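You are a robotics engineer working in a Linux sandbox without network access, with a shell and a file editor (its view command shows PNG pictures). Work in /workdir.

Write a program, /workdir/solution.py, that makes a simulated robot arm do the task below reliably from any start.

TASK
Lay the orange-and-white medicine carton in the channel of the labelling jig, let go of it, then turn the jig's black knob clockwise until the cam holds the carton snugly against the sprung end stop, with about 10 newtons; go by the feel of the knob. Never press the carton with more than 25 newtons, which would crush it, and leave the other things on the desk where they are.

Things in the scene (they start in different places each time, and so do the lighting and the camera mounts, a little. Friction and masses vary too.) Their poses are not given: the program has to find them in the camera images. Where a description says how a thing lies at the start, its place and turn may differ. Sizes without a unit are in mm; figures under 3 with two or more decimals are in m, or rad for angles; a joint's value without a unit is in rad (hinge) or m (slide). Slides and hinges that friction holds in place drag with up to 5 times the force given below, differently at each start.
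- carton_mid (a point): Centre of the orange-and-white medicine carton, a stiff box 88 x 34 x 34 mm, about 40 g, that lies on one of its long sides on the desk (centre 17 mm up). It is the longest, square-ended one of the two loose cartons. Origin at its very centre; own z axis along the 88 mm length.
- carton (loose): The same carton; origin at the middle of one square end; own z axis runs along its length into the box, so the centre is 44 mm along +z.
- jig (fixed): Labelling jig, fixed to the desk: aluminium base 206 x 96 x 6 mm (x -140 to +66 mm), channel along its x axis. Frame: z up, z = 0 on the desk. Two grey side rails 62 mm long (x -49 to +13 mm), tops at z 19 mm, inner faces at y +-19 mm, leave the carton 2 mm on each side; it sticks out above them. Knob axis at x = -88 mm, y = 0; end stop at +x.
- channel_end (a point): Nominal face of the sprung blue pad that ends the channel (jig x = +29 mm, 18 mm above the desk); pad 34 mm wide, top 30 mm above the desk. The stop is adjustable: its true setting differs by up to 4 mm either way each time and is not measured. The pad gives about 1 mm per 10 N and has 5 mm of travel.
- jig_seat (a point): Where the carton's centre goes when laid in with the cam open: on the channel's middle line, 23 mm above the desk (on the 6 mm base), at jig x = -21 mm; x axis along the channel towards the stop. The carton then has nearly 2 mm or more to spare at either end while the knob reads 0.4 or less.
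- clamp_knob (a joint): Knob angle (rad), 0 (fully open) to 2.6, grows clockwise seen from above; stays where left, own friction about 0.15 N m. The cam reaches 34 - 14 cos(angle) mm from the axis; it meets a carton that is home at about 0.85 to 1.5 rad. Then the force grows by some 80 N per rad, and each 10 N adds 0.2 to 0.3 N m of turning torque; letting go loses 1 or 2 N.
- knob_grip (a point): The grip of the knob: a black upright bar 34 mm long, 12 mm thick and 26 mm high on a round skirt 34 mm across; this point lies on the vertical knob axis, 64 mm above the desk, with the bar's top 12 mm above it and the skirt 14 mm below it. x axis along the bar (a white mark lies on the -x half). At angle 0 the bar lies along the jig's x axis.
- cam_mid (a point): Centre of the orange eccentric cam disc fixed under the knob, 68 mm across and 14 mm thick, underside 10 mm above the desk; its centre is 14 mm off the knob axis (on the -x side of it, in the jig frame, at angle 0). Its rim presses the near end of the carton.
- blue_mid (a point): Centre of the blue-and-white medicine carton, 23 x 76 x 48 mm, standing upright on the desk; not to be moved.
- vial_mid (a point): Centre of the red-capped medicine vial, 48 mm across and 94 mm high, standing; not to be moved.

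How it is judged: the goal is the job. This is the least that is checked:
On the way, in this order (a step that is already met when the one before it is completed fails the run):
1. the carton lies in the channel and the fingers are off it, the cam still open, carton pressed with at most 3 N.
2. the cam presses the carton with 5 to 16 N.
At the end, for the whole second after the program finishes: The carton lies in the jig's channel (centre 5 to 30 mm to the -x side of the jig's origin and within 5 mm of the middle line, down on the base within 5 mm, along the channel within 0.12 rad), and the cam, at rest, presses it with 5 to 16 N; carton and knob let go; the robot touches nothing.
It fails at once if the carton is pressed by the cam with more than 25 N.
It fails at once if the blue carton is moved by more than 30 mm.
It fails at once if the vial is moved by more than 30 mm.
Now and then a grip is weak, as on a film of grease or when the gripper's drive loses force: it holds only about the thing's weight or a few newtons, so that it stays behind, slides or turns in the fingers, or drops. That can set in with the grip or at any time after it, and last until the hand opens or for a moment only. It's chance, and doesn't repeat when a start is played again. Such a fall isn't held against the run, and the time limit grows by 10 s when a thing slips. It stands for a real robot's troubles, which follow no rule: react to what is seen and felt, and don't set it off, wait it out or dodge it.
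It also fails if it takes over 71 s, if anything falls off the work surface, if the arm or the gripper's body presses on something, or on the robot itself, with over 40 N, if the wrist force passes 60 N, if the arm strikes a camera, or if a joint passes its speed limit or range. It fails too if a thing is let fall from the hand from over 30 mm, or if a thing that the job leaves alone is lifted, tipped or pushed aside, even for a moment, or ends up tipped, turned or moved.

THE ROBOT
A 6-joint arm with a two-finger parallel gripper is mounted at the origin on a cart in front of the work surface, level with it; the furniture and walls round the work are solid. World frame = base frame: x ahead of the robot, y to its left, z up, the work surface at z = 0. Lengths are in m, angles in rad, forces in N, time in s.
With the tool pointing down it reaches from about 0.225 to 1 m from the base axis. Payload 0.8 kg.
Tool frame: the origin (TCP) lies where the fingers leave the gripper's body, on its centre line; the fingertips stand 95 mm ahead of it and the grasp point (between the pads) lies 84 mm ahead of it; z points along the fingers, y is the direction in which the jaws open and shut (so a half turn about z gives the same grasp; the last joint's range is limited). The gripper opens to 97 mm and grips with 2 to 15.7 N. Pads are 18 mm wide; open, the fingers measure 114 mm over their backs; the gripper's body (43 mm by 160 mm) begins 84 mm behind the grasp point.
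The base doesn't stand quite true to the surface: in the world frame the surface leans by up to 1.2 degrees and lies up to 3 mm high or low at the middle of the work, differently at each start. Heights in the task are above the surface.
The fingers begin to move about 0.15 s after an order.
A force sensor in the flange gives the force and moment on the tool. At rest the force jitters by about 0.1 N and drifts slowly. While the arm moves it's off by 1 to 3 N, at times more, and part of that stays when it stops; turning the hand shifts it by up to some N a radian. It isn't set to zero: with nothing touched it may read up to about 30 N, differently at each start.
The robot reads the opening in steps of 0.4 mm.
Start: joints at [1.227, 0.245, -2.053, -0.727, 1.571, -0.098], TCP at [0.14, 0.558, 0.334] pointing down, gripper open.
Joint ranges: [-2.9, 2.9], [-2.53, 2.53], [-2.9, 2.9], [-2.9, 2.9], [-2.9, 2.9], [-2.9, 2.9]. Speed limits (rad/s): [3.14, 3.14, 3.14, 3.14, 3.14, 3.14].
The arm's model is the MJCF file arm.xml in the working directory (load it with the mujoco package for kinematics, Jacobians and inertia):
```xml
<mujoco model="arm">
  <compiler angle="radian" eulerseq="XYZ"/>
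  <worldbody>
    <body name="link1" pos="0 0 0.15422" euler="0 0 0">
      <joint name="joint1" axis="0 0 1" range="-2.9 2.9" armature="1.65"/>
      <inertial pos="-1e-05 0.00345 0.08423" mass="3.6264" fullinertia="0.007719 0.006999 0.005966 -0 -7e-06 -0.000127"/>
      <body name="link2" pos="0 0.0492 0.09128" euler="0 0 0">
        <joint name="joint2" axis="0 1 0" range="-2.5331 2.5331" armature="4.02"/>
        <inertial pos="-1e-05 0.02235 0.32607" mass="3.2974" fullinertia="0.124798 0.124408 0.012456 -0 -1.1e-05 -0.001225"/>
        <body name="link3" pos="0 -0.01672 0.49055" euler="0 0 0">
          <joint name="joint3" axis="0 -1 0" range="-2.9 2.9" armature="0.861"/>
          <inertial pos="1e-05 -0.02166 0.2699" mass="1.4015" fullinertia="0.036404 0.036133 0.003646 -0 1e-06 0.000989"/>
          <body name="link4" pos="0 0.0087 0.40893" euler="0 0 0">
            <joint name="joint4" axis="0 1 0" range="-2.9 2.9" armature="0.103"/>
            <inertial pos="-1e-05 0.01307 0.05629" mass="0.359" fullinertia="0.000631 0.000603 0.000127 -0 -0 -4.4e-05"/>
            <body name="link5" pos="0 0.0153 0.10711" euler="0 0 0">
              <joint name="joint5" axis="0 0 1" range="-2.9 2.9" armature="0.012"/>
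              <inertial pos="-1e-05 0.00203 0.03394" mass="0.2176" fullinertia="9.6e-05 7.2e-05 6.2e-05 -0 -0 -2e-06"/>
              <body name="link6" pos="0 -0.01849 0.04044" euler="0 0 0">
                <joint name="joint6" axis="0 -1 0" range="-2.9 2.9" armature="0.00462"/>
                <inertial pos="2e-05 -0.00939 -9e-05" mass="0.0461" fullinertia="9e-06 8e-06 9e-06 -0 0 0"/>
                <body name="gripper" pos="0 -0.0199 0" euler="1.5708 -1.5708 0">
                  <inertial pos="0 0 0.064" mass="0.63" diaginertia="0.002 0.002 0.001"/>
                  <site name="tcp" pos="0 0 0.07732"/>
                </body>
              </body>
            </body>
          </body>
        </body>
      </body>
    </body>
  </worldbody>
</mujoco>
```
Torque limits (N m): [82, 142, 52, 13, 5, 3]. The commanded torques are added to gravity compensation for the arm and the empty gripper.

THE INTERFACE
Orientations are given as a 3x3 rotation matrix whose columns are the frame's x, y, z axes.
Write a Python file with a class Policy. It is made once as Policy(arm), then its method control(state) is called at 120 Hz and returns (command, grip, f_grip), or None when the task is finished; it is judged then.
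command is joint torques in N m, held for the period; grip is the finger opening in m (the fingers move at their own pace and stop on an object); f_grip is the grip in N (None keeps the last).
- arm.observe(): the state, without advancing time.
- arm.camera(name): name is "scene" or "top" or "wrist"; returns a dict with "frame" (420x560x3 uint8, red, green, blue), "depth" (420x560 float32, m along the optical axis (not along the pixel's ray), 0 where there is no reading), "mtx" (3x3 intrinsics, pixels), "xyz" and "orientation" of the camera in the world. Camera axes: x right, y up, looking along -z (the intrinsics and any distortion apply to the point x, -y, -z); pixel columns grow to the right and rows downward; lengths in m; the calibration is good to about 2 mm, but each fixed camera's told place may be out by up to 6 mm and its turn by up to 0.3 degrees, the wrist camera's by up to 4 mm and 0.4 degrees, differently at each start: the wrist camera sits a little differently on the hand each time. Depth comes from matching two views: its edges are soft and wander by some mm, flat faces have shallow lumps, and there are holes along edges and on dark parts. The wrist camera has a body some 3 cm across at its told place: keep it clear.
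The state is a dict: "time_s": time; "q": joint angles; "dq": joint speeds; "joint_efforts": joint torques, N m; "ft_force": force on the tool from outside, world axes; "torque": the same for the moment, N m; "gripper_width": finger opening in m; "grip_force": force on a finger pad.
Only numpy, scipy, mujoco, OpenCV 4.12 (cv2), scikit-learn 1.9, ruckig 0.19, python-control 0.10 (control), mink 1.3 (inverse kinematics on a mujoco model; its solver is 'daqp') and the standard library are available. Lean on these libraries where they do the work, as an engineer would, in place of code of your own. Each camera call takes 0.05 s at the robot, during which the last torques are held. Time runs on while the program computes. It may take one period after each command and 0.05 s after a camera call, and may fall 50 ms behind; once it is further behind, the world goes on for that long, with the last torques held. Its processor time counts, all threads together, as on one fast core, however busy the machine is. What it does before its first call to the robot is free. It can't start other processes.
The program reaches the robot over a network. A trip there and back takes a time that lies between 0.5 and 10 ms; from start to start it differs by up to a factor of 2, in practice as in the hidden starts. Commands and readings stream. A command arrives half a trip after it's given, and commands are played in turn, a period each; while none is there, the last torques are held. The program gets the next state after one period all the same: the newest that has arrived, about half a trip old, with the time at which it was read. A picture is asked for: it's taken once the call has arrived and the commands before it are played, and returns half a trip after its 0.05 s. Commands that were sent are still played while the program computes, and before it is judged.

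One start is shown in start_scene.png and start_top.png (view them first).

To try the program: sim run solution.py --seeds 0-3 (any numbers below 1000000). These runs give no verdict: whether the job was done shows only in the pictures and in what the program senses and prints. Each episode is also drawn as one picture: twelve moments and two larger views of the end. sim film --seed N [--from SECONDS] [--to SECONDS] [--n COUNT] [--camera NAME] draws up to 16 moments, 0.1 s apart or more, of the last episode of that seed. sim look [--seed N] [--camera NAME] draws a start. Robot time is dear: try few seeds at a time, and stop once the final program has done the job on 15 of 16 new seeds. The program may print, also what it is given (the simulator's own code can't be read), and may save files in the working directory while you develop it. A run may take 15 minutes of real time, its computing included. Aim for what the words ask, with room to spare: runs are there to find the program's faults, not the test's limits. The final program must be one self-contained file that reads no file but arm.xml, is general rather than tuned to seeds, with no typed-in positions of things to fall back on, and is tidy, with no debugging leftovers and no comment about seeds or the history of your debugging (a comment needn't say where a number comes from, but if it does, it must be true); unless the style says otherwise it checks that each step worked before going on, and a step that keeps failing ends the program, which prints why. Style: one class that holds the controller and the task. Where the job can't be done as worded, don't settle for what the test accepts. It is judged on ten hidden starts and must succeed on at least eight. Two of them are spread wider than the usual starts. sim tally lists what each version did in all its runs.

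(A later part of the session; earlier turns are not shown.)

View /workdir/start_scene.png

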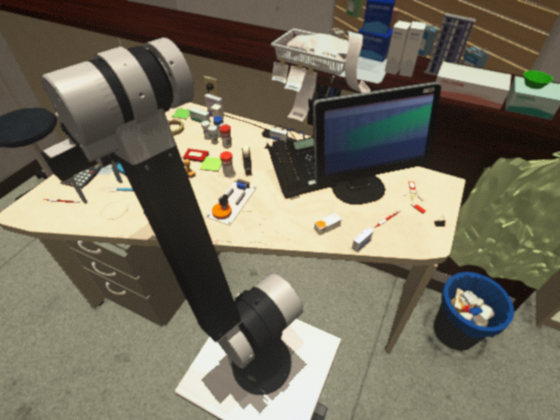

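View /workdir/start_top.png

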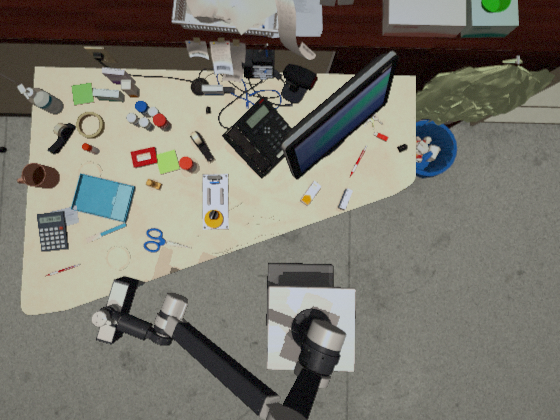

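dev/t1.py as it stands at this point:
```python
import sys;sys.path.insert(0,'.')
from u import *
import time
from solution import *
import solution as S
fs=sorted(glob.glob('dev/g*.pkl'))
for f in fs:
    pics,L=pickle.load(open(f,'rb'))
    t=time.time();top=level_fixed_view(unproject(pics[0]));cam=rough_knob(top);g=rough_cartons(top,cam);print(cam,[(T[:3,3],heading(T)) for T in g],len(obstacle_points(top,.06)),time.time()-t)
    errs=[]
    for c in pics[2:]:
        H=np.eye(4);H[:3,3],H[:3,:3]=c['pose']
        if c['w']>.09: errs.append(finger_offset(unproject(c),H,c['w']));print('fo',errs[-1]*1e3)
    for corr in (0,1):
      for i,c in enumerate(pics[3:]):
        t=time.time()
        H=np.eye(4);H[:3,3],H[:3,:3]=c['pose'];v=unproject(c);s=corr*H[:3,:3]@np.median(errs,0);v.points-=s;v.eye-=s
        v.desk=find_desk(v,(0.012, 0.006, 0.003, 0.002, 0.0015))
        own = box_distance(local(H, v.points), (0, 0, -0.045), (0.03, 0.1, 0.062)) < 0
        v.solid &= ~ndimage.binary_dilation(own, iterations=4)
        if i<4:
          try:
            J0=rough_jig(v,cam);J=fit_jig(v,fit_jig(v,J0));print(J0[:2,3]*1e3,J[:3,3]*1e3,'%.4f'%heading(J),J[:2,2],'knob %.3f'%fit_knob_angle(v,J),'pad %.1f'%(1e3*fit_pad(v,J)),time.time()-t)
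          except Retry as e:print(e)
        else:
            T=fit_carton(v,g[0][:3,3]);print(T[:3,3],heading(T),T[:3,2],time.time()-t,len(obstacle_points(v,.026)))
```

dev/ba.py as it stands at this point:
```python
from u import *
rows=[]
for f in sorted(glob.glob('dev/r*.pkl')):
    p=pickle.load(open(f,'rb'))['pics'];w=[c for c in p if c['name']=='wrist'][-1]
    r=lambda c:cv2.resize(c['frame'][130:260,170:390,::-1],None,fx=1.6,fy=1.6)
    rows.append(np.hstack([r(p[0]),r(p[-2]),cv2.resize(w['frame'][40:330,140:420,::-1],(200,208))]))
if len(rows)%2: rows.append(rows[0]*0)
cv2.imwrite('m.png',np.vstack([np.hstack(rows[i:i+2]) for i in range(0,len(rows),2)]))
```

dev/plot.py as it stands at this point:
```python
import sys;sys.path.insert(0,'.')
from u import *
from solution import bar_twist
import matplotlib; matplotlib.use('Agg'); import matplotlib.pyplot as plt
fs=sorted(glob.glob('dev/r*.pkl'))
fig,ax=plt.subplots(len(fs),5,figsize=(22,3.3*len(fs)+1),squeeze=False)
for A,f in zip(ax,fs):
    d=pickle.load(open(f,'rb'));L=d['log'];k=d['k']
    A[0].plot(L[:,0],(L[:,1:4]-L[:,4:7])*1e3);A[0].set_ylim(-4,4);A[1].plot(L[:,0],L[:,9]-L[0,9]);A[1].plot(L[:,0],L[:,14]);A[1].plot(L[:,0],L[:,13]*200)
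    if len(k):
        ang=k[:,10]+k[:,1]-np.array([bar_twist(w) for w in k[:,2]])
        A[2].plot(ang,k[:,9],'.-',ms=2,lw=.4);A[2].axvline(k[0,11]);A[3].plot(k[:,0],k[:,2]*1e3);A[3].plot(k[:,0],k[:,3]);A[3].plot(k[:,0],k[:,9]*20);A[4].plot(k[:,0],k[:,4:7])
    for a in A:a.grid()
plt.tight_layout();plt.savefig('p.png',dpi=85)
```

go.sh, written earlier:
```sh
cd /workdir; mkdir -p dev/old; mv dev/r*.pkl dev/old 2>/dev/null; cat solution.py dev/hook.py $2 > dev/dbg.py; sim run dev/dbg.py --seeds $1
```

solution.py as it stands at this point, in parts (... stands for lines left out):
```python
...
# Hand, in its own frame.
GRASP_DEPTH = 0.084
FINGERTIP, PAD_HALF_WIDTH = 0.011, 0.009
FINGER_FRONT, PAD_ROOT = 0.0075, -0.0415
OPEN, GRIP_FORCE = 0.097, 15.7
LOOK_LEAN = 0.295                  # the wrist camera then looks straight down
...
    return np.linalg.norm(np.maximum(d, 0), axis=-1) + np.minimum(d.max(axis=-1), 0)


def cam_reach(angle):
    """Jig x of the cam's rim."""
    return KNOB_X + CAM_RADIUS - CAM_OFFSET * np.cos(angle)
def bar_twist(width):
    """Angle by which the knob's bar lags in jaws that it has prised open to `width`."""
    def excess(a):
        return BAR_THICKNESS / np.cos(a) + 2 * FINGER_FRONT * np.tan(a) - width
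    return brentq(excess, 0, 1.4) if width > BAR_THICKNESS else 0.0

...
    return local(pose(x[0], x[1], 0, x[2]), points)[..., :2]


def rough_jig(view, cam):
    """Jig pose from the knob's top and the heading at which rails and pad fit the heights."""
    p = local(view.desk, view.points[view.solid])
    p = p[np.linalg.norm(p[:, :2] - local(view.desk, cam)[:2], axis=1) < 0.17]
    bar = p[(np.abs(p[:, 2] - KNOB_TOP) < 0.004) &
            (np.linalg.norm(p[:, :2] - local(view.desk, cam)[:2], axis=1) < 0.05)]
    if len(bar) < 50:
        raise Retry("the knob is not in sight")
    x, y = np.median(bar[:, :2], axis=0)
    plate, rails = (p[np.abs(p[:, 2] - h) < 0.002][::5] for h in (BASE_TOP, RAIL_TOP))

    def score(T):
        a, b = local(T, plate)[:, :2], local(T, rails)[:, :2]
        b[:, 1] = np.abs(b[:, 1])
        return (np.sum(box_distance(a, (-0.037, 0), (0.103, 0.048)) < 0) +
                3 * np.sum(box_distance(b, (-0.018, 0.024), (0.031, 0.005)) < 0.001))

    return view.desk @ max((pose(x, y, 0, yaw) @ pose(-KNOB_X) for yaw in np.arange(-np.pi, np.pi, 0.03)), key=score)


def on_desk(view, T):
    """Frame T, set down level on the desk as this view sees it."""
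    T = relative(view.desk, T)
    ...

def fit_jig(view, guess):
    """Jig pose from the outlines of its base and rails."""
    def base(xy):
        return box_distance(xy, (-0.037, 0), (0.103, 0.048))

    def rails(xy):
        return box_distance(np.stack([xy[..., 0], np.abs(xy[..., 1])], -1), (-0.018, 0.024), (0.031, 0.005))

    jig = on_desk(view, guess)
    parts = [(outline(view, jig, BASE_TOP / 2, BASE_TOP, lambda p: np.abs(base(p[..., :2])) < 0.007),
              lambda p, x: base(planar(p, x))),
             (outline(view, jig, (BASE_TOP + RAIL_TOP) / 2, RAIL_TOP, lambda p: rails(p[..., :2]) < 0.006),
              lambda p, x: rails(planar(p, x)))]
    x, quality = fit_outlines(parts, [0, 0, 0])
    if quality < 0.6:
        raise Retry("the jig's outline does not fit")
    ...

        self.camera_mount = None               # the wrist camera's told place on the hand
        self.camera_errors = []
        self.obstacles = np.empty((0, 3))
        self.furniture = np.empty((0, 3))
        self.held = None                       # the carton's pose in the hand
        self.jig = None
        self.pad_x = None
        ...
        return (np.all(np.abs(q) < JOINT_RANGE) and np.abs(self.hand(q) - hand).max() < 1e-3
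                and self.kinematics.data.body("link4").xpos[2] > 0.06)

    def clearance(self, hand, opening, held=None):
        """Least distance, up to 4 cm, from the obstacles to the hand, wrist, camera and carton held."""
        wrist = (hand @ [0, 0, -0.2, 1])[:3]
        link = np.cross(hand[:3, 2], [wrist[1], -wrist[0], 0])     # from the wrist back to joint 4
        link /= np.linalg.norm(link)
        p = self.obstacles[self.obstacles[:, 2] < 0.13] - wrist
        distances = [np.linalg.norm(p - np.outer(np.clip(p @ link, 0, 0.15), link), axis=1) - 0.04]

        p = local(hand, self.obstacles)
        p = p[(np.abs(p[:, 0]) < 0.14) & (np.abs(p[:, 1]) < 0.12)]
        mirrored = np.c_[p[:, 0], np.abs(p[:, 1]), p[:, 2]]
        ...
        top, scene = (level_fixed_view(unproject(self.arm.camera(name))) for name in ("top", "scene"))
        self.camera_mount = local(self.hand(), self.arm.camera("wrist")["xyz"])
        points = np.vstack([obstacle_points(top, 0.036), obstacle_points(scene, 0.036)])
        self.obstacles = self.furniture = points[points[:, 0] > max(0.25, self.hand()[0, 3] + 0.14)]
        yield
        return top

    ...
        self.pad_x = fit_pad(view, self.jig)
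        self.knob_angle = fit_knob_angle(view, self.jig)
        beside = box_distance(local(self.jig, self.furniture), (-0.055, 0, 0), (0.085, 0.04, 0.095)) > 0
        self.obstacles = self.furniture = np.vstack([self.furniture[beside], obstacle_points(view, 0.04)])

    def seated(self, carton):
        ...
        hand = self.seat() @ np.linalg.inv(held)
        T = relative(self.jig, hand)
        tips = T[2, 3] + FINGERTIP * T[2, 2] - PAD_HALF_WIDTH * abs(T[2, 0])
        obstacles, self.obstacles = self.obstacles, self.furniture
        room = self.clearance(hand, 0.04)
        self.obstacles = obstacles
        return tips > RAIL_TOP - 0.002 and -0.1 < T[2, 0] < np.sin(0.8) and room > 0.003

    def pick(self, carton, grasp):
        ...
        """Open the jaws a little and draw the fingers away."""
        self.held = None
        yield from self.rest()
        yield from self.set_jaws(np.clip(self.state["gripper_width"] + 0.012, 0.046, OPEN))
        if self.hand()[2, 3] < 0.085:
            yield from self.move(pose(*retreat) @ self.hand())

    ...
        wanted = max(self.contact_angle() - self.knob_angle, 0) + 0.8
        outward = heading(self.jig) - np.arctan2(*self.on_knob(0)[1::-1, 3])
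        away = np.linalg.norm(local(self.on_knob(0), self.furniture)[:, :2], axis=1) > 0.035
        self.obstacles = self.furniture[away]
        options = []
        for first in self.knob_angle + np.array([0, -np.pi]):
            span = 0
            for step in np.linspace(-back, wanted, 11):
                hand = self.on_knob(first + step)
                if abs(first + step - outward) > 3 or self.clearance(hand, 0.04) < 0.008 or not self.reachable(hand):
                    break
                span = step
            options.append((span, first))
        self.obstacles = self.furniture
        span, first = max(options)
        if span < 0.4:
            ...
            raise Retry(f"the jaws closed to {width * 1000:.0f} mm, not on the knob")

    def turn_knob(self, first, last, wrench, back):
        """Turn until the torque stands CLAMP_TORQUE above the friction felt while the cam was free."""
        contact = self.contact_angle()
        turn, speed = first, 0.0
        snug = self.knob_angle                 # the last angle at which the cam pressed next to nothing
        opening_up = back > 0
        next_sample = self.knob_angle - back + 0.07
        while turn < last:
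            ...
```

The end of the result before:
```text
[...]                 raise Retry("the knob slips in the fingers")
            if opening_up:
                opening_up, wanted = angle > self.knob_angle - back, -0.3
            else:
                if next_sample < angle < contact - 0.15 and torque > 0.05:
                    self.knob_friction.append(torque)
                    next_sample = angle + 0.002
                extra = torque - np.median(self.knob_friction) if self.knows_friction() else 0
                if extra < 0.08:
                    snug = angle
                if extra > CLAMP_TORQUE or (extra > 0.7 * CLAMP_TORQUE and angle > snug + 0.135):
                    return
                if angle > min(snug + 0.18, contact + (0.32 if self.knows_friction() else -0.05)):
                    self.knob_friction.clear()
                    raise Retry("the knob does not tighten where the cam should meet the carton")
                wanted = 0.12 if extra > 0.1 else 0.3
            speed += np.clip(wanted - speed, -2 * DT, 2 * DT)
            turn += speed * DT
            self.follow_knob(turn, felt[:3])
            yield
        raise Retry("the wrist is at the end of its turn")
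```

```bash
cd /workdir; python - <<'E'
s=open('solution.py').read()
def rep(a,b,n=1):
    global s
    assert s.count(a)==n,(s.count(a),a)
    s=s.replace(a,b)
rep("def clearance(self, hand, opening, held=None):","def clearance(self, hand, opening, held=None, obstacles=None):")
rep("""        wrist = (hand @ [0, 0, -0.2, 1])[:3]
""","""        obstacles = self.obstacles if obstacles is None else obstacles
        wrist = (hand @ [0, 0, -0.2, 1])[:3]
""")
rep("self.obstacles[self.obstacles[:, 2] < 0.13]","obstacles[obstacles[:, 2] < 0.13]")
rep("p = local(hand, self.obstacles)","p = local(hand, obstacles)")
rep("""        obstacles, self.obstacles = self.obstacles, self.furniture
        room = self.clearance(hand, 0.04)
        self.obstacles = obstacles
""","""        room = self.clearance(hand, 0.04, obstacles=self.furniture)
""")
rep("""        self.obstacles = self.furniture[away]
""","")
rep("""                if abs(first + step - outward) > 3 or self.clearance(hand, 0.04) < 0.008 or not self.reachable(hand):
""","""                room = self.clearance(hand, 0.04, obstacles=self.furniture[away])
                if abs(first + step - outward) > 3 or room < 0.008 or not self.reachable(hand):
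""")
rep("""        self.obstacles = self.furniture
        span, first""","""        span, first""")
rep("""        yield from self.set_jaws(np.clip(self.state["gripper_width"] + 0.012, 0.046, OPEN))
""","""        if self.opening == 0:
            yield from self.set_jaws(np.clip(self.state["gripper_width"] + 0.012, 0.046, OPEN))
""")
rep("2 * FINGER_FRONT * np.tan(a)","2 * PAD_LEVER * np.tan(a)")
rep("FINGER_FRONT, PAD_ROOT = 0.0075, -0.0415","FINGER_FRONT, PAD_ROOT = 0.0075, -0.0415    # x of a finger's near face; z where its pad begins\nPAD_LEVER = 0.0075                 # x at which a twisted bar bears on a pad")
rep("""def cam_reach(""",'''def base_distance(xy):
    """Signed distance to the outline of the jig's base, in the jig's frame."""
    return box_distance(xy, (-0.037, 0), (0.103, 0.048))


def rail_distance(xy):
    """Signed distance to the outline of the nearer rail, in the jig's frame."""
    return box_distance(np.stack([xy[..., 0], np.abs(xy[..., 1])], -1), (-0.018, 0.024), (0.031, 0.005))


def cam_reach(''')
i=s.index("def rough_jig(");j=s.index("def on_desk(")
s=s[:i]+'''def rough_jig(view, cam):
    """Jig pose from the knob's top and the heading at which base and rails fit the heights."""
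    p = local(view.desk, view.points[view.solid])
    radius = np.linalg.norm(p[:, :2] - local(view.desk, cam)[:2], axis=1)
    bar = p[(np.abs(p[:, 2] - KNOB_TOP) < 0.004) & (radius < 0.05)]
    if len(bar) < 50:
        raise Retry("the knob is not in sight")
    x, y = np.median(bar[:, :2], axis=0)
    base, rails = (p[(np.abs(p[:, 2] - h) < 0.002) & (radius < 0.17)][::5] for h in (BASE_TOP, RAIL_TOP))

    def score(T):
        return (np.sum(base_distance(local(T, base)[:, :2]) < 0) +
                3 * np.sum(rail_distance(local(T, rails)[:, :2]) < 0.001))

    candidates = [pose(x, y, 0, yaw) @ pose(-KNOB_X) for yaw in np.arange(-np.pi, np.pi, 0.03)]
    return view.desk @ max(candidates, key=score)


'''+s[j:]
i=s.index("    def base(xy):");j=s.index("    x, quality = fit_outlines(parts, [0, 0, 0])")
s=s[:i]+'''    jig = on_desk(view, guess)
    base = outline(view, jig, BASE_TOP / 2, BASE_TOP, lambda p: np.abs(base_distance(p[..., :2])) < 0.007)
    rails = outline(view, jig, (BASE_TOP + RAIL_TOP) / 2, RAIL_TOP, lambda p: rail_distance(p[..., :2]) < 0.006)
    parts = [(base, lambda p, x: base_distance(planar(p, x))), (rails, lambda p, x: rail_distance(planar(p, x)))]
'''+s[j:]
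rep("""        self.obstacles = np.empty((0, 3))
        self.furniture = np.empty((0, 3))
""","""        self.furniture = np.empty((0, 3))      # points on the things that stay where they are
        self.obstacles = np.empty((0, 3))      # those, and what the wrist camera saw round the carton
""")
rep('''        """Turn until the torque stands CLAMP_TORQUE above the friction felt while the cam was free."""
''','''        """Turn until the torque stands CLAMP_TORQUE above the friction felt while the cam was free.

        The angle turned since the carton was felt is a second gauge, which guards against crushing it.
        """
''')
open('solution.py','w').write(s)
E
python -m pyflakes solution.py 2>/dev/null; python dev/t1.py | tail -5; python - <<'E'
import cv2,numpy as np
for i in list(range(1,13))+list(range(14,38)):
    im=cv2.imread(f'/workdir/pics/look_{i}.png')[130:270,170:400];h=cv2.cvtColor(im,cv2.COLOR_BGR2HSV)
    m=cv2.inRange(h,(8,130,80),(33,255,255));n,l,st,_=cv2.connectedComponentsWithStats(m);o=np.argsort(-st[1:,4])[:3]+1
    print(st[o,4],int(np.median(h[l==o[1]][:,1])),int(np.median(h[l==o[1]][:,0])),end=' | ')
E
sh dev/go.sh 105,200-204; python dev/ba.py; python dev/plot.py
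```

View /workdir/m.png

```text
[514.2357 242.0357] [514.6718 240.9205   3.3965] -0.1775 [-0.002   0.0127] knob 0.335 pad 30.8 0.32668519020080566
[516.2454 241.6289] [517.3802 239.8475   4.5886] -0.1744 [-0.0099  0.0152] knob 0.341 pad 30.0 0.29123902320861816
[517.4719 241.6884] [516.0227 242.5508   3.8887] -0.1748 [-0.0032  0.006 ] knob 0.347 pad 30.5 0.2908895015716553
[514.7205 241.5332] [514.1693 241.0125   3.2549] -0.1746 [-0.0021  0.0128] knob 0.348 pad 30.8 0.327350378036499
[ 0.4918 -0.0513  0.022 ] -0.43721097162958833 [-0.0024  0.011   0.9999] 0.10324239730834961 473
[204  62] 235 18 | [214  64] 255 18 | [201  58] 254 19 | [191  60   1] 236 18 | [202  57] 220 22 | [192  52   1] 221 22 | [182  51] 172 19 | [201  63] 226 20 | [195  55   1] 227 22 | [195  57   2] 229 21 | [185  57] 210 17 | [218  62] 245 18 | [197  56] 225 20 | [192  60   4] 192 16 | [212  58   6] 249 19 | [178  51] 168 21 | [191  54] 236 22 | [194  63   1] 198 17 | [193  59] 252 18 | [182  56   3] 223 18 | [212  59] 235 18 | [187  52   2] 192 18 | [189  52   5] 223 22 | [205  61] 251 18 | [197  52] 190 22 | [193  56   2] 190 17 | [182  55   4] 194 18 | [198  59] 233 19 | [202  57] 225 19 | [201  60] 245 19 | [195  58] 229 17 | [186  54] 228 21 | [198  52] 207 22 | [203  55   2] 217 21 | [185  54   2] 175 19 | [178  52] 179 18 | seed 105: ran (30.0 s, 0.84 s of it while the program computed)
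  peaks (forces smoothed over 0.04 s; joint_speed as a share of its limit): {'wrist_N': 7.97, 'joint_speed': 0.69}
  printed:
    2.9 jig [0.4398 0.3508 0.0046] yaw -0.079 pad 27.2 knob 0.34 contact 1.060 camerr [ 1.808   4.137  -0.2576]
    4.6 grasp [0.459  0.1293 0.0205] yaw -0.19 lean 0.29 open 0.060 clr 0.035 flip 0.0 shift -0.000 [0.     0.     0.0665] cpu 0.01
    7.8 hold (array([-3.3,  0. , 12.6]), np.float64(0.296)) was [-3.6  0.  12.1] 0.295 w 0.033745 15.7
    10.7 hold (array([-3.2,  0. , 12.6]), np.float64(0.296)) was [-3.3  0.  12.6] 0.296 w 0.033745 15.7
    13.1 feel True short by [0.5 0.2 1.4]
    15.0 seated True [-19.6   0.6  21.7] [ 1.      0.0073 -0.0011] [ 0.0011 -0.0007  1.    ]
    15.0 knob 0.327 past contact -0.734
    20.7 turn 0.32683554767110373 1.8604496456222497
    25.6 friction 0.292 n 201 w 0.0151
    28.4 seated True [-15.4  -1.4  21.7] [ 0.9998  0.0209 -0.0016] [0.0016 0.0001 1.    ]
    28.4 knob 1.250 past contact 0.189
    Done: carton clamped, knob at 1.25 rad.
seed 200: ran (31.46 s, 0.78 s of it while the program computed)
  peaks (forces smoothed over 0.04 s; joint_speed as a share of its limit): {'wrist_N': 8.76, 'joint_speed': 0.69}
  printed:
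    3.0 jig [0.4775 0.256  0.0031] yaw -0.316 pad 30.0 knob 0.40 contact 1.284 camerr [ 1.6341 -0.2889  1.9082]
    5.2 grasp [ 0.5099 -0.0789  0.0204] yaw 0.12 lean 0.32 open 0.060 clr 0.040 flip 0.0 shift 0.000 [0.     0.     0.0666] cpu 0.01
    8.4 hold (array([-3.5,  0. , 12.2]), np.float64(0.295)) was [-3.6 -0.  12.1] 0.295 w 0.033745 15.7
    12.5 hold (array([-3.5,  0. , 12.2]), np.float64(0.295)) was [-3.5  0.  12.2] 0.295 w 0.033745 15.7
    14.8 feel True short by [0.3 0.4 1.7]
    16.8 seated True [-18.    1.   21.7] [ 1.     -0.0017  0.0004] [-0.0004  0.0017  1.    ]
    16.8 knob 0.392 past contact -0.892
    22.0 turn -2.749883504656982 -1.0579661652772347
    26.9 friction 0.636 n 265 w 0.0167
    29.9 seated True [-12.9  -1.5  21.8] [ 0.9999  0.013  -0.0003] [ 0.0004 -0.0033  1.    ]
    29.9 knob 1.390 past contact 0.107
    Done: carton clamped, knob at 1.39 rad.
seed 201: ran (30.18 s, 0.9 s of it while the program computed)
  peaks (forces smoothed over 0.04 s; joint_speed as a share of its limit): {'wrist_N': 8.91, 'joint_speed': 0.69}
  printed:
    3.0 jig [0.4472 0.304  0.0011] yaw 0.061 pad 30.5 knob 0.39 contact 1.319 camerr [ 0.7813 -0.0744  1.4082]
    4.9 grasp [0.4849 0.0286 0.0139] yaw -0.27 lean 0.45 open 0.060 clr 0.028 flip -0.0 shift -0.000 [0.     0.     0.0731] cpu 0.02
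    8.1 hold (array([-5.3,  0. , 12.9]), np.float64(0.435)) was [-5.7  0.1 12. ] 0.435 w 0.033745 15.7
    11.2 hold (array([-5.4,  0. , 12.8]), np.float64(0.435)) was [-5.3  0.  12.9] 0.435 w 0.033745 15.7
    13.6 feel True short by [0.3 0.1 1.1]
    15.5 seated True [-18.4  -0.4  21.6] [ 1.      0.0083 -0.0009] [0.0008 0.0022 1.    ]
    15.5 knob 0.406 past contact -0.913
    21.7 turn 0.40572311620858925 2.1187504890152438
    25.7 friction 0.210 n 275 w 0.0131
    28.6 seated True [-13.   -2.1  21.7] [ 1.      0.0066 -0.0014] [ 0.0014 -0.0016  1.    ]
    28.6 knob 1.433 past contact 0.114
    Done: carton clamped, knob at 1.43 rad.
seed 202: ran (37.78 s, 0.95 s of it while the program computed)
  peaks (forces smoothed over 0.04 s; joint_speed as a share of its limit): {'wrist_N': 7.08, 'joint_speed': 0.69}
  printed:
    2.9 jig [0.4909 0.3763 0.0002] yaw 0.030 pad 29.3 knob 0.25 contact 1.230 camerr [-2.3451 -1.0168  1.8843]
    5.4 grasp [0.4526 0.1399 0.015 ] yaw 0.34 lean 0.30 open 0.060 clr 0.040 flip -0.0 shift 0.000 [0.    0.    0.072] cpu 0.01
    8.6 hold (array([-2.5,  0. , 12.4]), np.float64(0.295)) was [-3.6 -0.1 12.1] 0.295 w 0.033745 4.9
    9.4 feel False short by [-0.  -0.1  0. ]
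    10.6 s, laying the carton in: the carton is not held firmly
    11.6 grasp [0.4533 0.1397 0.015 ] yaw 0.33 lean 0.29 open 0.060 clr 0.040 flip -0.0 shift 0.000 [0.    0.    0.072] cpu 0.01
    14.8 hold (array([-3.1,  0. , 12.1]), np.float64(0.294)) was [-3.6 -0.  12.1] 0.295 w 0.033745 15.7
    17.8 hold (array([-3.2,  0. , 12.1]), np.float64(0.294)) was [-3.1  0.  12.1] 0.294 w 0.033745 15.7
    20.1 feel True short by [0.6 0.2 1.8]
    22.0 seated True [-18.8   0.2  21.7] [ 0.9999 -0.0118 -0.0006] [0.0006 0.0001 1.    ]
    22.0 knob 0.241 past contact -0.989
    28.1 turn 0.2410853290836822 2.030112167384804
    33.4 friction 0.377 n 303 w 0.0159
    36.2 seated True [-14.8  -1.8  21.7] [ 0.9999  0.0152 -0.0011] [ 0.0011 -0.0026  1.    ]
    36.2 knob 1.242 past contact 0.012
    Done: carton clamped, knob at 1.24 rad.
seed 203: ran (31.96 s, 0.82 s of it while the program computed)
  peaks (forces smoothed over 0.04 s; joint_speed as a share of its limit): {'wrist_N': 6.18, 'joint_speed': 0.69}
  printed:
    3.0 jig [0.4957 0.387  0.002 ] yaw 0.336 pad 25.1 knob 0.31 contact 0.878 camerr [-0.3071  1.232   4.2487]
    6.2 grasp [ 0.5133 -0.1176  0.0227] yaw -0.28 lean 0.31 open 0.060 clr 0.040 flip 0.0 shift 0.000 [0.     0.     0.0643] cpu 0.01
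    9.4 hold (array([-3.6,  0. , 12.5]), np.float64(0.295)) was [-3.7 -0.  12.1] 0.295 w 0.033745 15.7
    14.1 hold (array([-3.7,  0. , 12.4]), np.float64(0.295)) was [-3.6  0.  12.5] 0.295 w 0.033745 15.7
    16.5 feel True short by [0.2 0.4 1.4]
    18.4 seated True [-21.2   0.2  21.7] [ 1.     -0.0086 -0.0001] [0.0001 0.0033 1.    ]
    18.4 knob 0.330 past contact -0.548
    23.9 turn 0.32973874632739164 1.6779221410104892
    27.8 friction 0.756 n 128 w 0.0179
    30.4 seated True [-18.2  -1.4  21.8] [ 0.9997  0.0242 -0.0016] [0.0015 0.0028 1.    ]
    30.4 knob 0.974 past contact 0.096
    Done: carton clamped, knob at 0.97 rad.
seed 204: ran (29.04 s, 0.79 s of it while the program computed)
  peaks (forces smoothed over 0.04 s; joint_speed as a share of its limit): {'wrist_N': 8.69, 'joint_speed': 0.69}
  printed:
    3.0 jig [0.4709 0.2937 0.0045] yaw -0.191 pad 25.6 knob 0.41 contact 0.926 camerr [ 0.3566 -0.2803  1.7628]
    5.1 grasp [ 0.4897 -0.0674  0.0174] yaw -0.39 lean 0.29 open 0.060 clr 0.040 flip -0.0 shift -0.000 [0.     0.     0.0696] cpu 0.01
    8.2 hold (array([-3.3,  0. , 12.1]), np.float64(0.297)) was [-3.7  0.  12.1] 0.295 w 0.033745 15.7
    12.4 hold (array([-3.3,  0. , 12.2]), np.float64(0.296)) was [-3.3  0.  12.1] 0.297 w 0.033745 15.7
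    14.8 feel True short by [0.6 0.1 1.8]
    16.7 seated True [-20.1   0.5  21.6] [ 1.     -0.0059  0.0006] [-0.0006  0.      1.    ]
    16.7 knob 0.391 past contact -0.534
    22.1 turn 0.39134450966331114 1.7256085194710415
    24.9 friction 0.233 n 122 w 0.0131
    27.5 seated True [-18.1  -1.5  21.6] [0.9995 0.0317 0.0003] [-0.0003  0.0012  1.    ]
    27.5 knob 0.961 past contact 0.035
    Done: carton clamped, knob at 0.96 rad.
seed 105 drawn, picture: /workdir/pics/film_30_105.png
seed 200 drawn, picture: /workdir/pics/film_30_200.png
seed 201 drawn, picture: /workdir/pics/film_30_201.png
seed 202 drawn, picture: /workdir/pics/film_30_202.png
seed 203 drawn, picture: /workdir/pics/film_30_203.png
seed 204 drawn, picture: /workdir/pics/film_30_204.png
6 run
```

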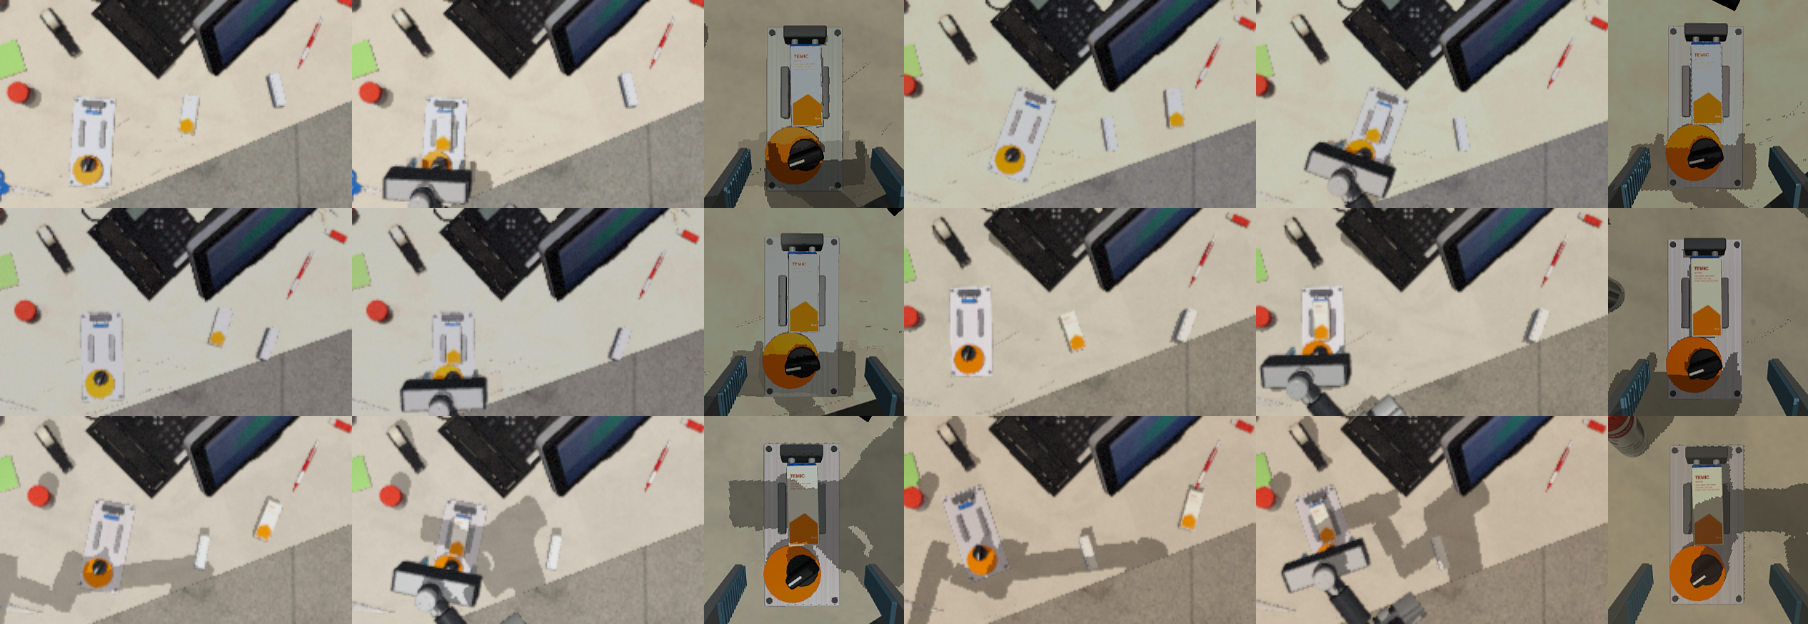

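View /workdir/p.png

```bash
cd /workdir; sh dev/go.sh 205-210 | grep -v -e hold -e ' turn ' -e drawn; python dev/ba.py; cp p.png p_prev.png
```

View /workdir/m.png

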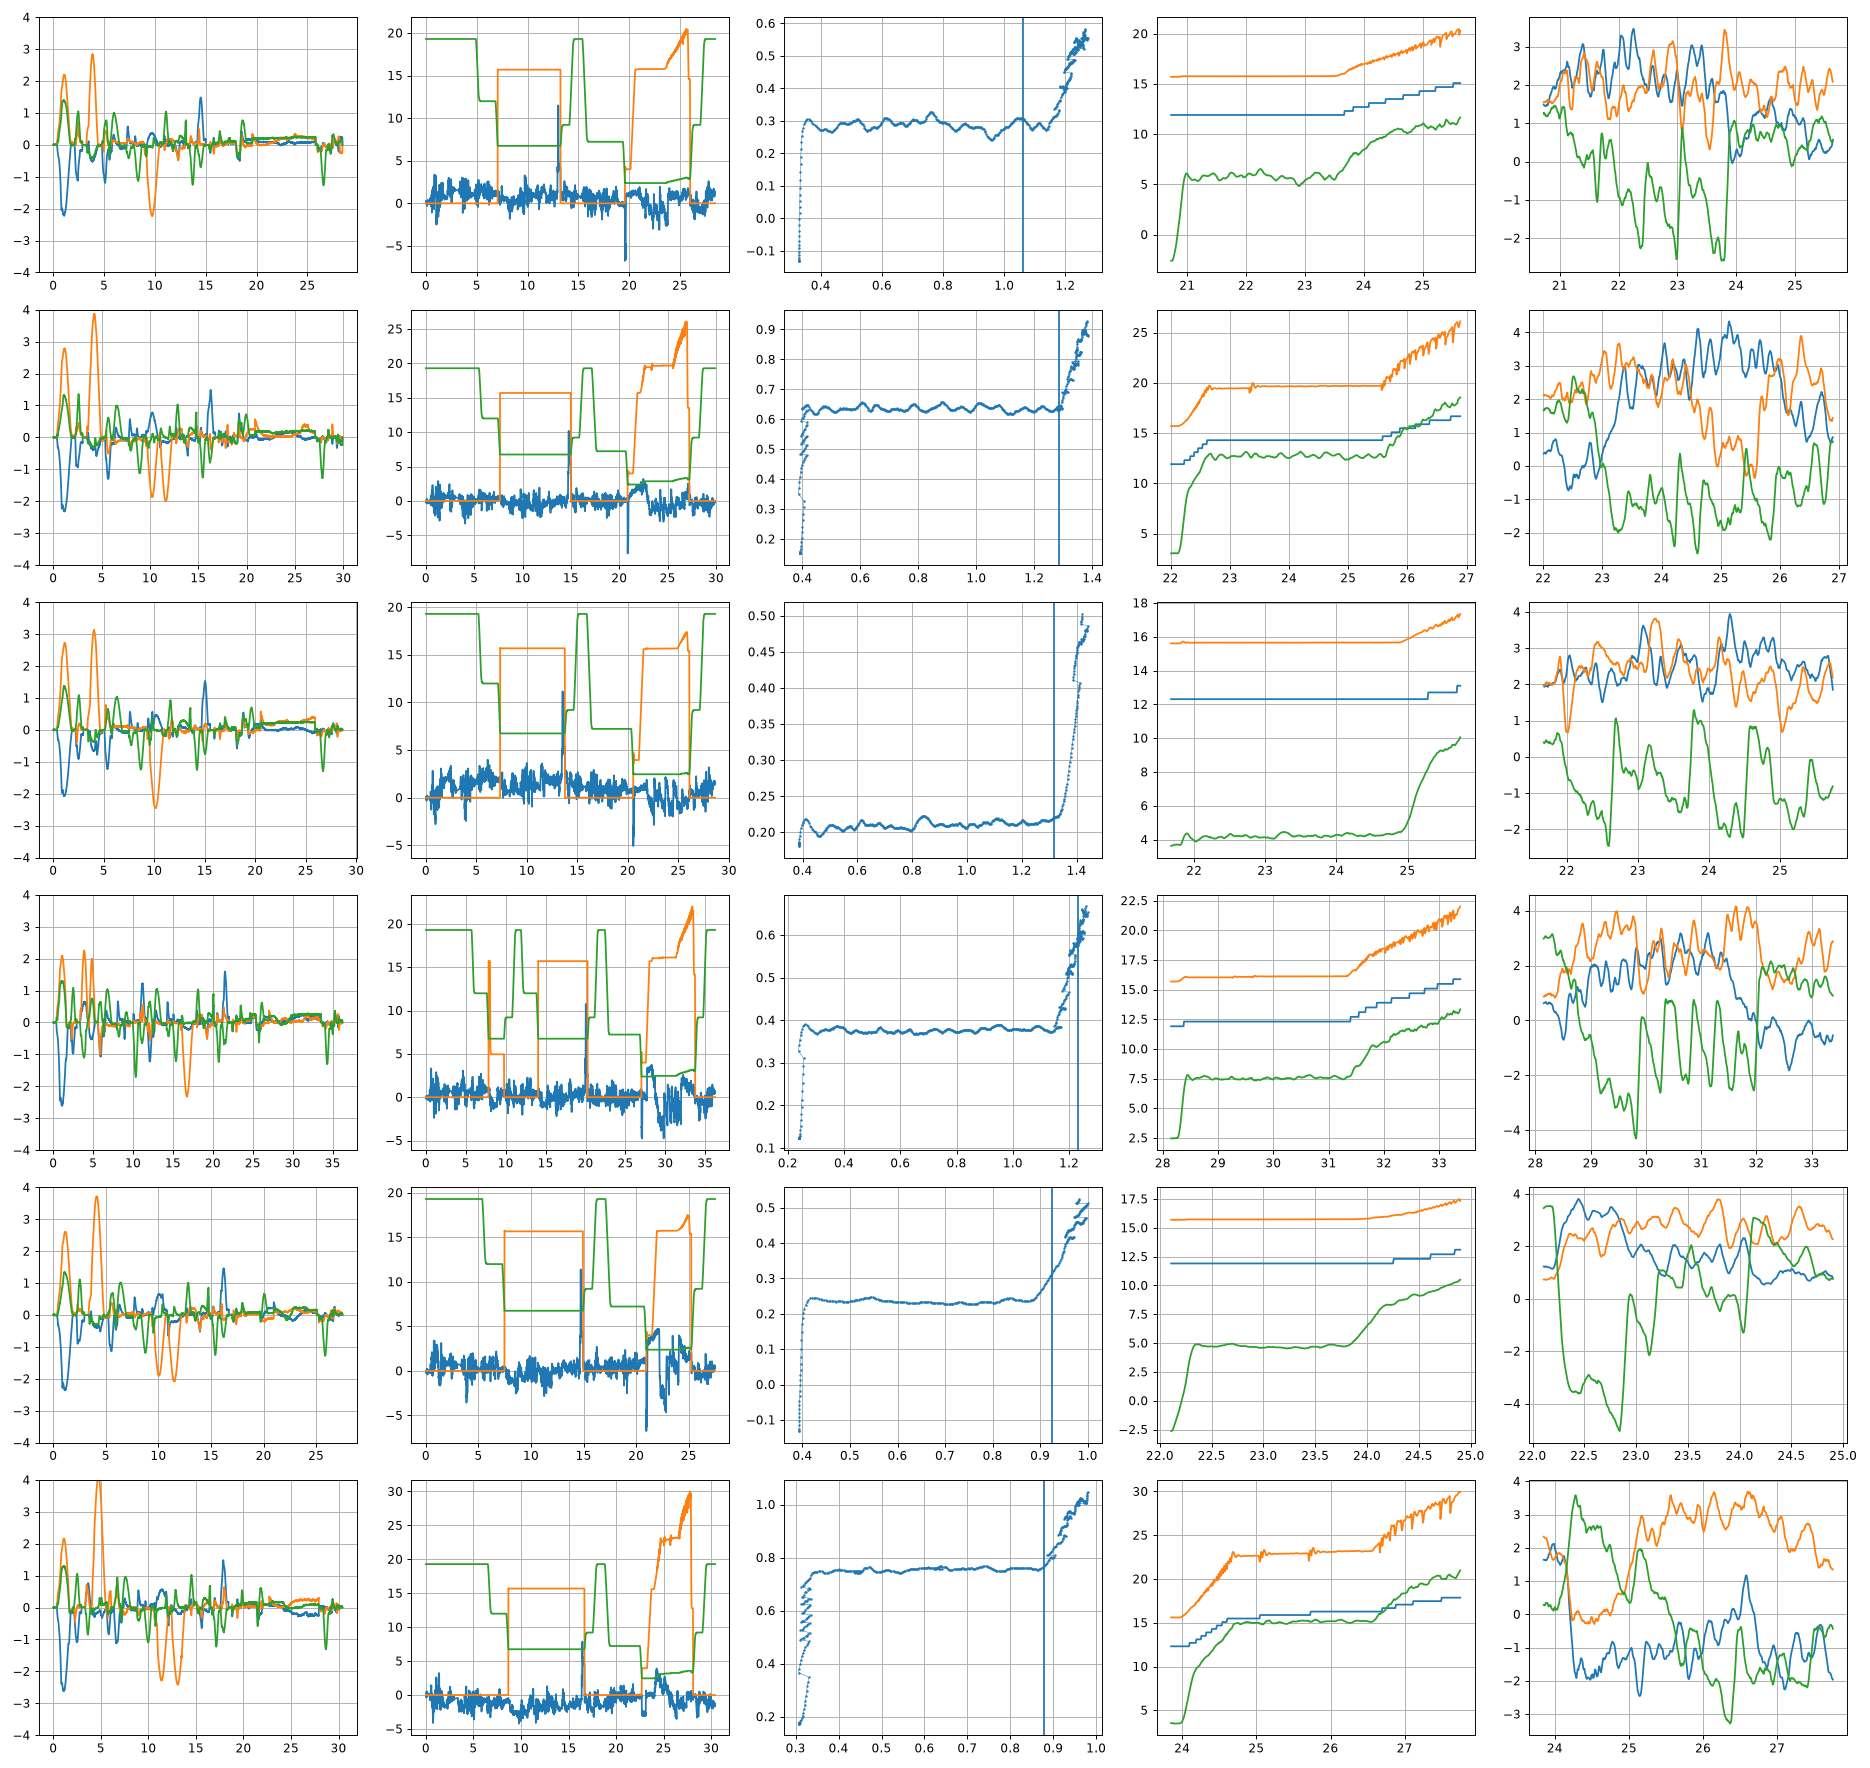

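```text
seed 205: ran (33.13 s, 0.8 s of it while the program computed)
  peaks (forces smoothed over 0.04 s; joint_speed as a share of its limit): {'wrist_N': 7.87, 'joint_speed': 0.69}
  printed:
    3.0 jig [0.461  0.3414 0.0024] yaw 0.310 pad 28.0 knob 0.35 contact 1.126 camerr [ 3.9722 -1.3626 -1.0932]
    6.3 grasp [ 0.5114 -0.1183  0.017 ] yaw -0.06 lean 0.30 open 0.060 clr 0.040 flip -0.0 shift -0.000 [0.   0.   0.07] cpu 0.01
    16.3 feel True short by [0.4 0.3 1.6]
    18.2 seated True [-19.2  -0.4  21.7] [ 1.     -0.0033 -0.0012] [ 0.0012 -0.0004  1.    ]
    18.2 knob 0.350 past contact -0.775
    28.7 friction 0.512 n 212 w 0.0163
    31.6 seated True [-14.8  -1.8  21.7] [ 0.9999  0.0166 -0.0004] [ 0.0004 -0.0018  1.    ]
    31.6 knob 1.253 past contact 0.127
    Done: carton clamped, knob at 1.25 rad.
seed 206: ran (31.7 s, 0.88 s of it while the program computed)
  peaks (forces smoothed over 0.04 s; joint_speed as a share of its limit): {'wrist_N': 8.49, 'joint_speed': 0.69}
  printed:
    2.9 jig [ 0.4363  0.3293 -0.0013] yaw -0.118 pad 31.7 knob 0.36 contact 1.404 camerr [2.2244 0.3335 2.0313]
    5.6 grasp [0.4814 0.035  0.0156] yaw 0.12 lean 0.61 open 0.060 clr 0.040 flip 0.0 shift -0.000 [0.     0.     0.0714] cpu 0.04
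    14.4 feel True short by [0.1 0.3 1.4]
    16.4 seated True [-18.    0.4  21.7] [ 1.     -0.0029 -0.    ] [0.     0.0002 1.    ]
    16.4 knob 0.348 past contact -1.056
    27.2 friction 0.365 n 331 w 0.0147
    30.2 seated True [-11.2  -1.9  21.8] [ 1.      0.0024 -0.0004] [ 0.0004 -0.0011  1.    ]
    30.2 knob 1.560 past contact 0.156
    Done: carton clamped, knob at 1.56 rad.
seed 207: ran (30.65 s, 0.9 s of it while the program computed)
  peaks (forces smoothed over 0.04 s; joint_speed as a share of its limit): {'wrist_N': 8.25, 'joint_speed': 0.69}
  printed:
    2.9 jig [0.4185 0.3702 0.0044] yaw 0.054 pad 31.4 knob 0.36 contact 1.388 camerr [ 3.9004 -1.6557  0.7869]
    5.0 grasp [0.5149 0.0134 0.0189] yaw 0.00 lean 0.58 open 0.060 clr 0.032 flip -0.0 shift -0.000 [-0.04   -0.0002  0.0681] cpu 0.03
    13.9 feel True short by [0.4 0.1 1.4]
    15.9 seated True [-16.9  -0.   21.8] [ 1.     -0.0058 -0.0002] [0.0002 0.0009 1.    ]
    15.9 knob 0.357 past contact -1.031
    26.1 friction 0.262 n 321 w 0.0135
    29.1 seated True [-11.7  -2.2  21.8] [ 1.     -0.0079 -0.0021] [ 0.0021 -0.0044  1.    ]
    29.1 knob 1.502 past contact 0.114
    Done: carton clamped, knob at 1.50 rad.
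seed 208: ran (30.97 s, 0.88 s of it while the program computed)
  peaks (forces smoothed over 0.04 s; joint_speed as a share of its limit): {'wrist_N': 6.84, 'joint_speed': 0.69}
  printed:
    2.9 jig [0.4512 0.3999 0.0044] yaw 0.030 pad 32.3 knob 0.27 contact 1.446 camerr [ 2.0243  2.4798 -1.3222]
    5.0 grasp [ 0.4897 -0.0122  0.0164] yaw -0.78 lean 0.71 open 0.060 clr 0.034 flip 0.0 shift -0.000 [-0.0283  0.0283  0.0706] cpu 0.07
    14.1 feel True short by [ 0.4 -0.   1.3]
    16.0 seated True [-16.6  -0.3  21.8] [ 1.      0.0068 -0.0002] [0.0002 0.0006 1.    ]
    16.0 knob 0.264 past contact -1.182
    26.4 friction 0.226 n 382 w 0.0131
    29.4 seated True [-10.8  -2.3  21.8] [ 1.      0.0025 -0.0011] [ 0.0011 -0.0012  1.    ]
    29.4 knob 1.545 past contact 0.099
    Done: carton clamped, knob at 1.54 rad.
seed 209: ran (29.68 s, 0.8 s of it while the program computed)
  peaks (forces smoothed over 0.04 s; joint_speed as a share of its limit): {'wrist_N': 7.07, 'joint_speed': 0.69}
  printed:
    2.9 jig [0.4514 0.3392 0.0027] yaw -0.342 pad 26.3 knob 0.21 contact 0.985 camerr [ 0.5965 -0.0999 -1.055 ]
    4.6 grasp [0.4422 0.1219 0.0194] yaw -0.63 lean 0.29 open 0.060 clr 0.040 flip 0.0 shift -0.000 [0.     0.     0.0676] cpu 0.01
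    13.0 feel True short by [0.5 0.2 1.8]
    15.0 seated True [-19.9   0.3  21.8] [ 1.     -0.0047 -0.0004] [0.0004 0.0007 1.    ]
    15.0 knob 0.220 past contact -0.765
    24.8 friction 0.536 n 212 w 0.0167
    28.1 seated True [-16.5  -1.4  21.9] [ 0.9997  0.0232 -0.0005] [ 0.0005 -0.0021  1.    ]
    28.1 knob 1.065 past contact 0.080
    Done: carton clamped, knob at 1.06 rad.
seed 210: ran (36.59 s, 0.86 s of it while the program computed)
  peaks (forces smoothed over 0.04 s; joint_speed as a share of its limit): {'wrist_N': 6.95, 'joint_speed': 0.69}
  printed:
    2.9 jig [ 0.4704  0.3927 -0.0009] yaw 0.086 pad 26.3 knob 0.38 contact 0.990 camerr [-1.5133  3.0328  0.6577]
    5.3 grasp [0.4541 0.2016 0.0167] yaw 0.91 lean 0.29 open 0.060 clr 0.040 flip 0.0 shift -0.000 [0.     0.     0.0703] cpu 0.01
    9.4 feel False short by [-0.  -0.1  0.1]
    10.6 s, laying the carton in: the carton is not held firmly
    11.6 grasp [0.4538 0.2017 0.0167] yaw 0.92 lean 0.30 open 0.060 clr 0.040 flip 0.0 shift -0.000 [0.     0.     0.0703] cpu 0.01
    21.2 feel True short by [0.2 0.3 1.2]
    23.2 seated True [-19.8   0.7  21.7] [ 1.      0.0014 -0.0002] [0.0002 0.0023 1.    ]
    23.2 knob 0.368 past contact -0.622
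    32.4 friction 0.757 n 156 w 0.0179
    35.0 seated True [-17.4  -1.1  21.7] [ 0.9996  0.0275 -0.0008] [ 0.0008 -0.0028  1.    ]
    35.0 knob 0.984 past contact -0.006
    Done: carton clamped, knob at 0.98 rad.
6 run
```

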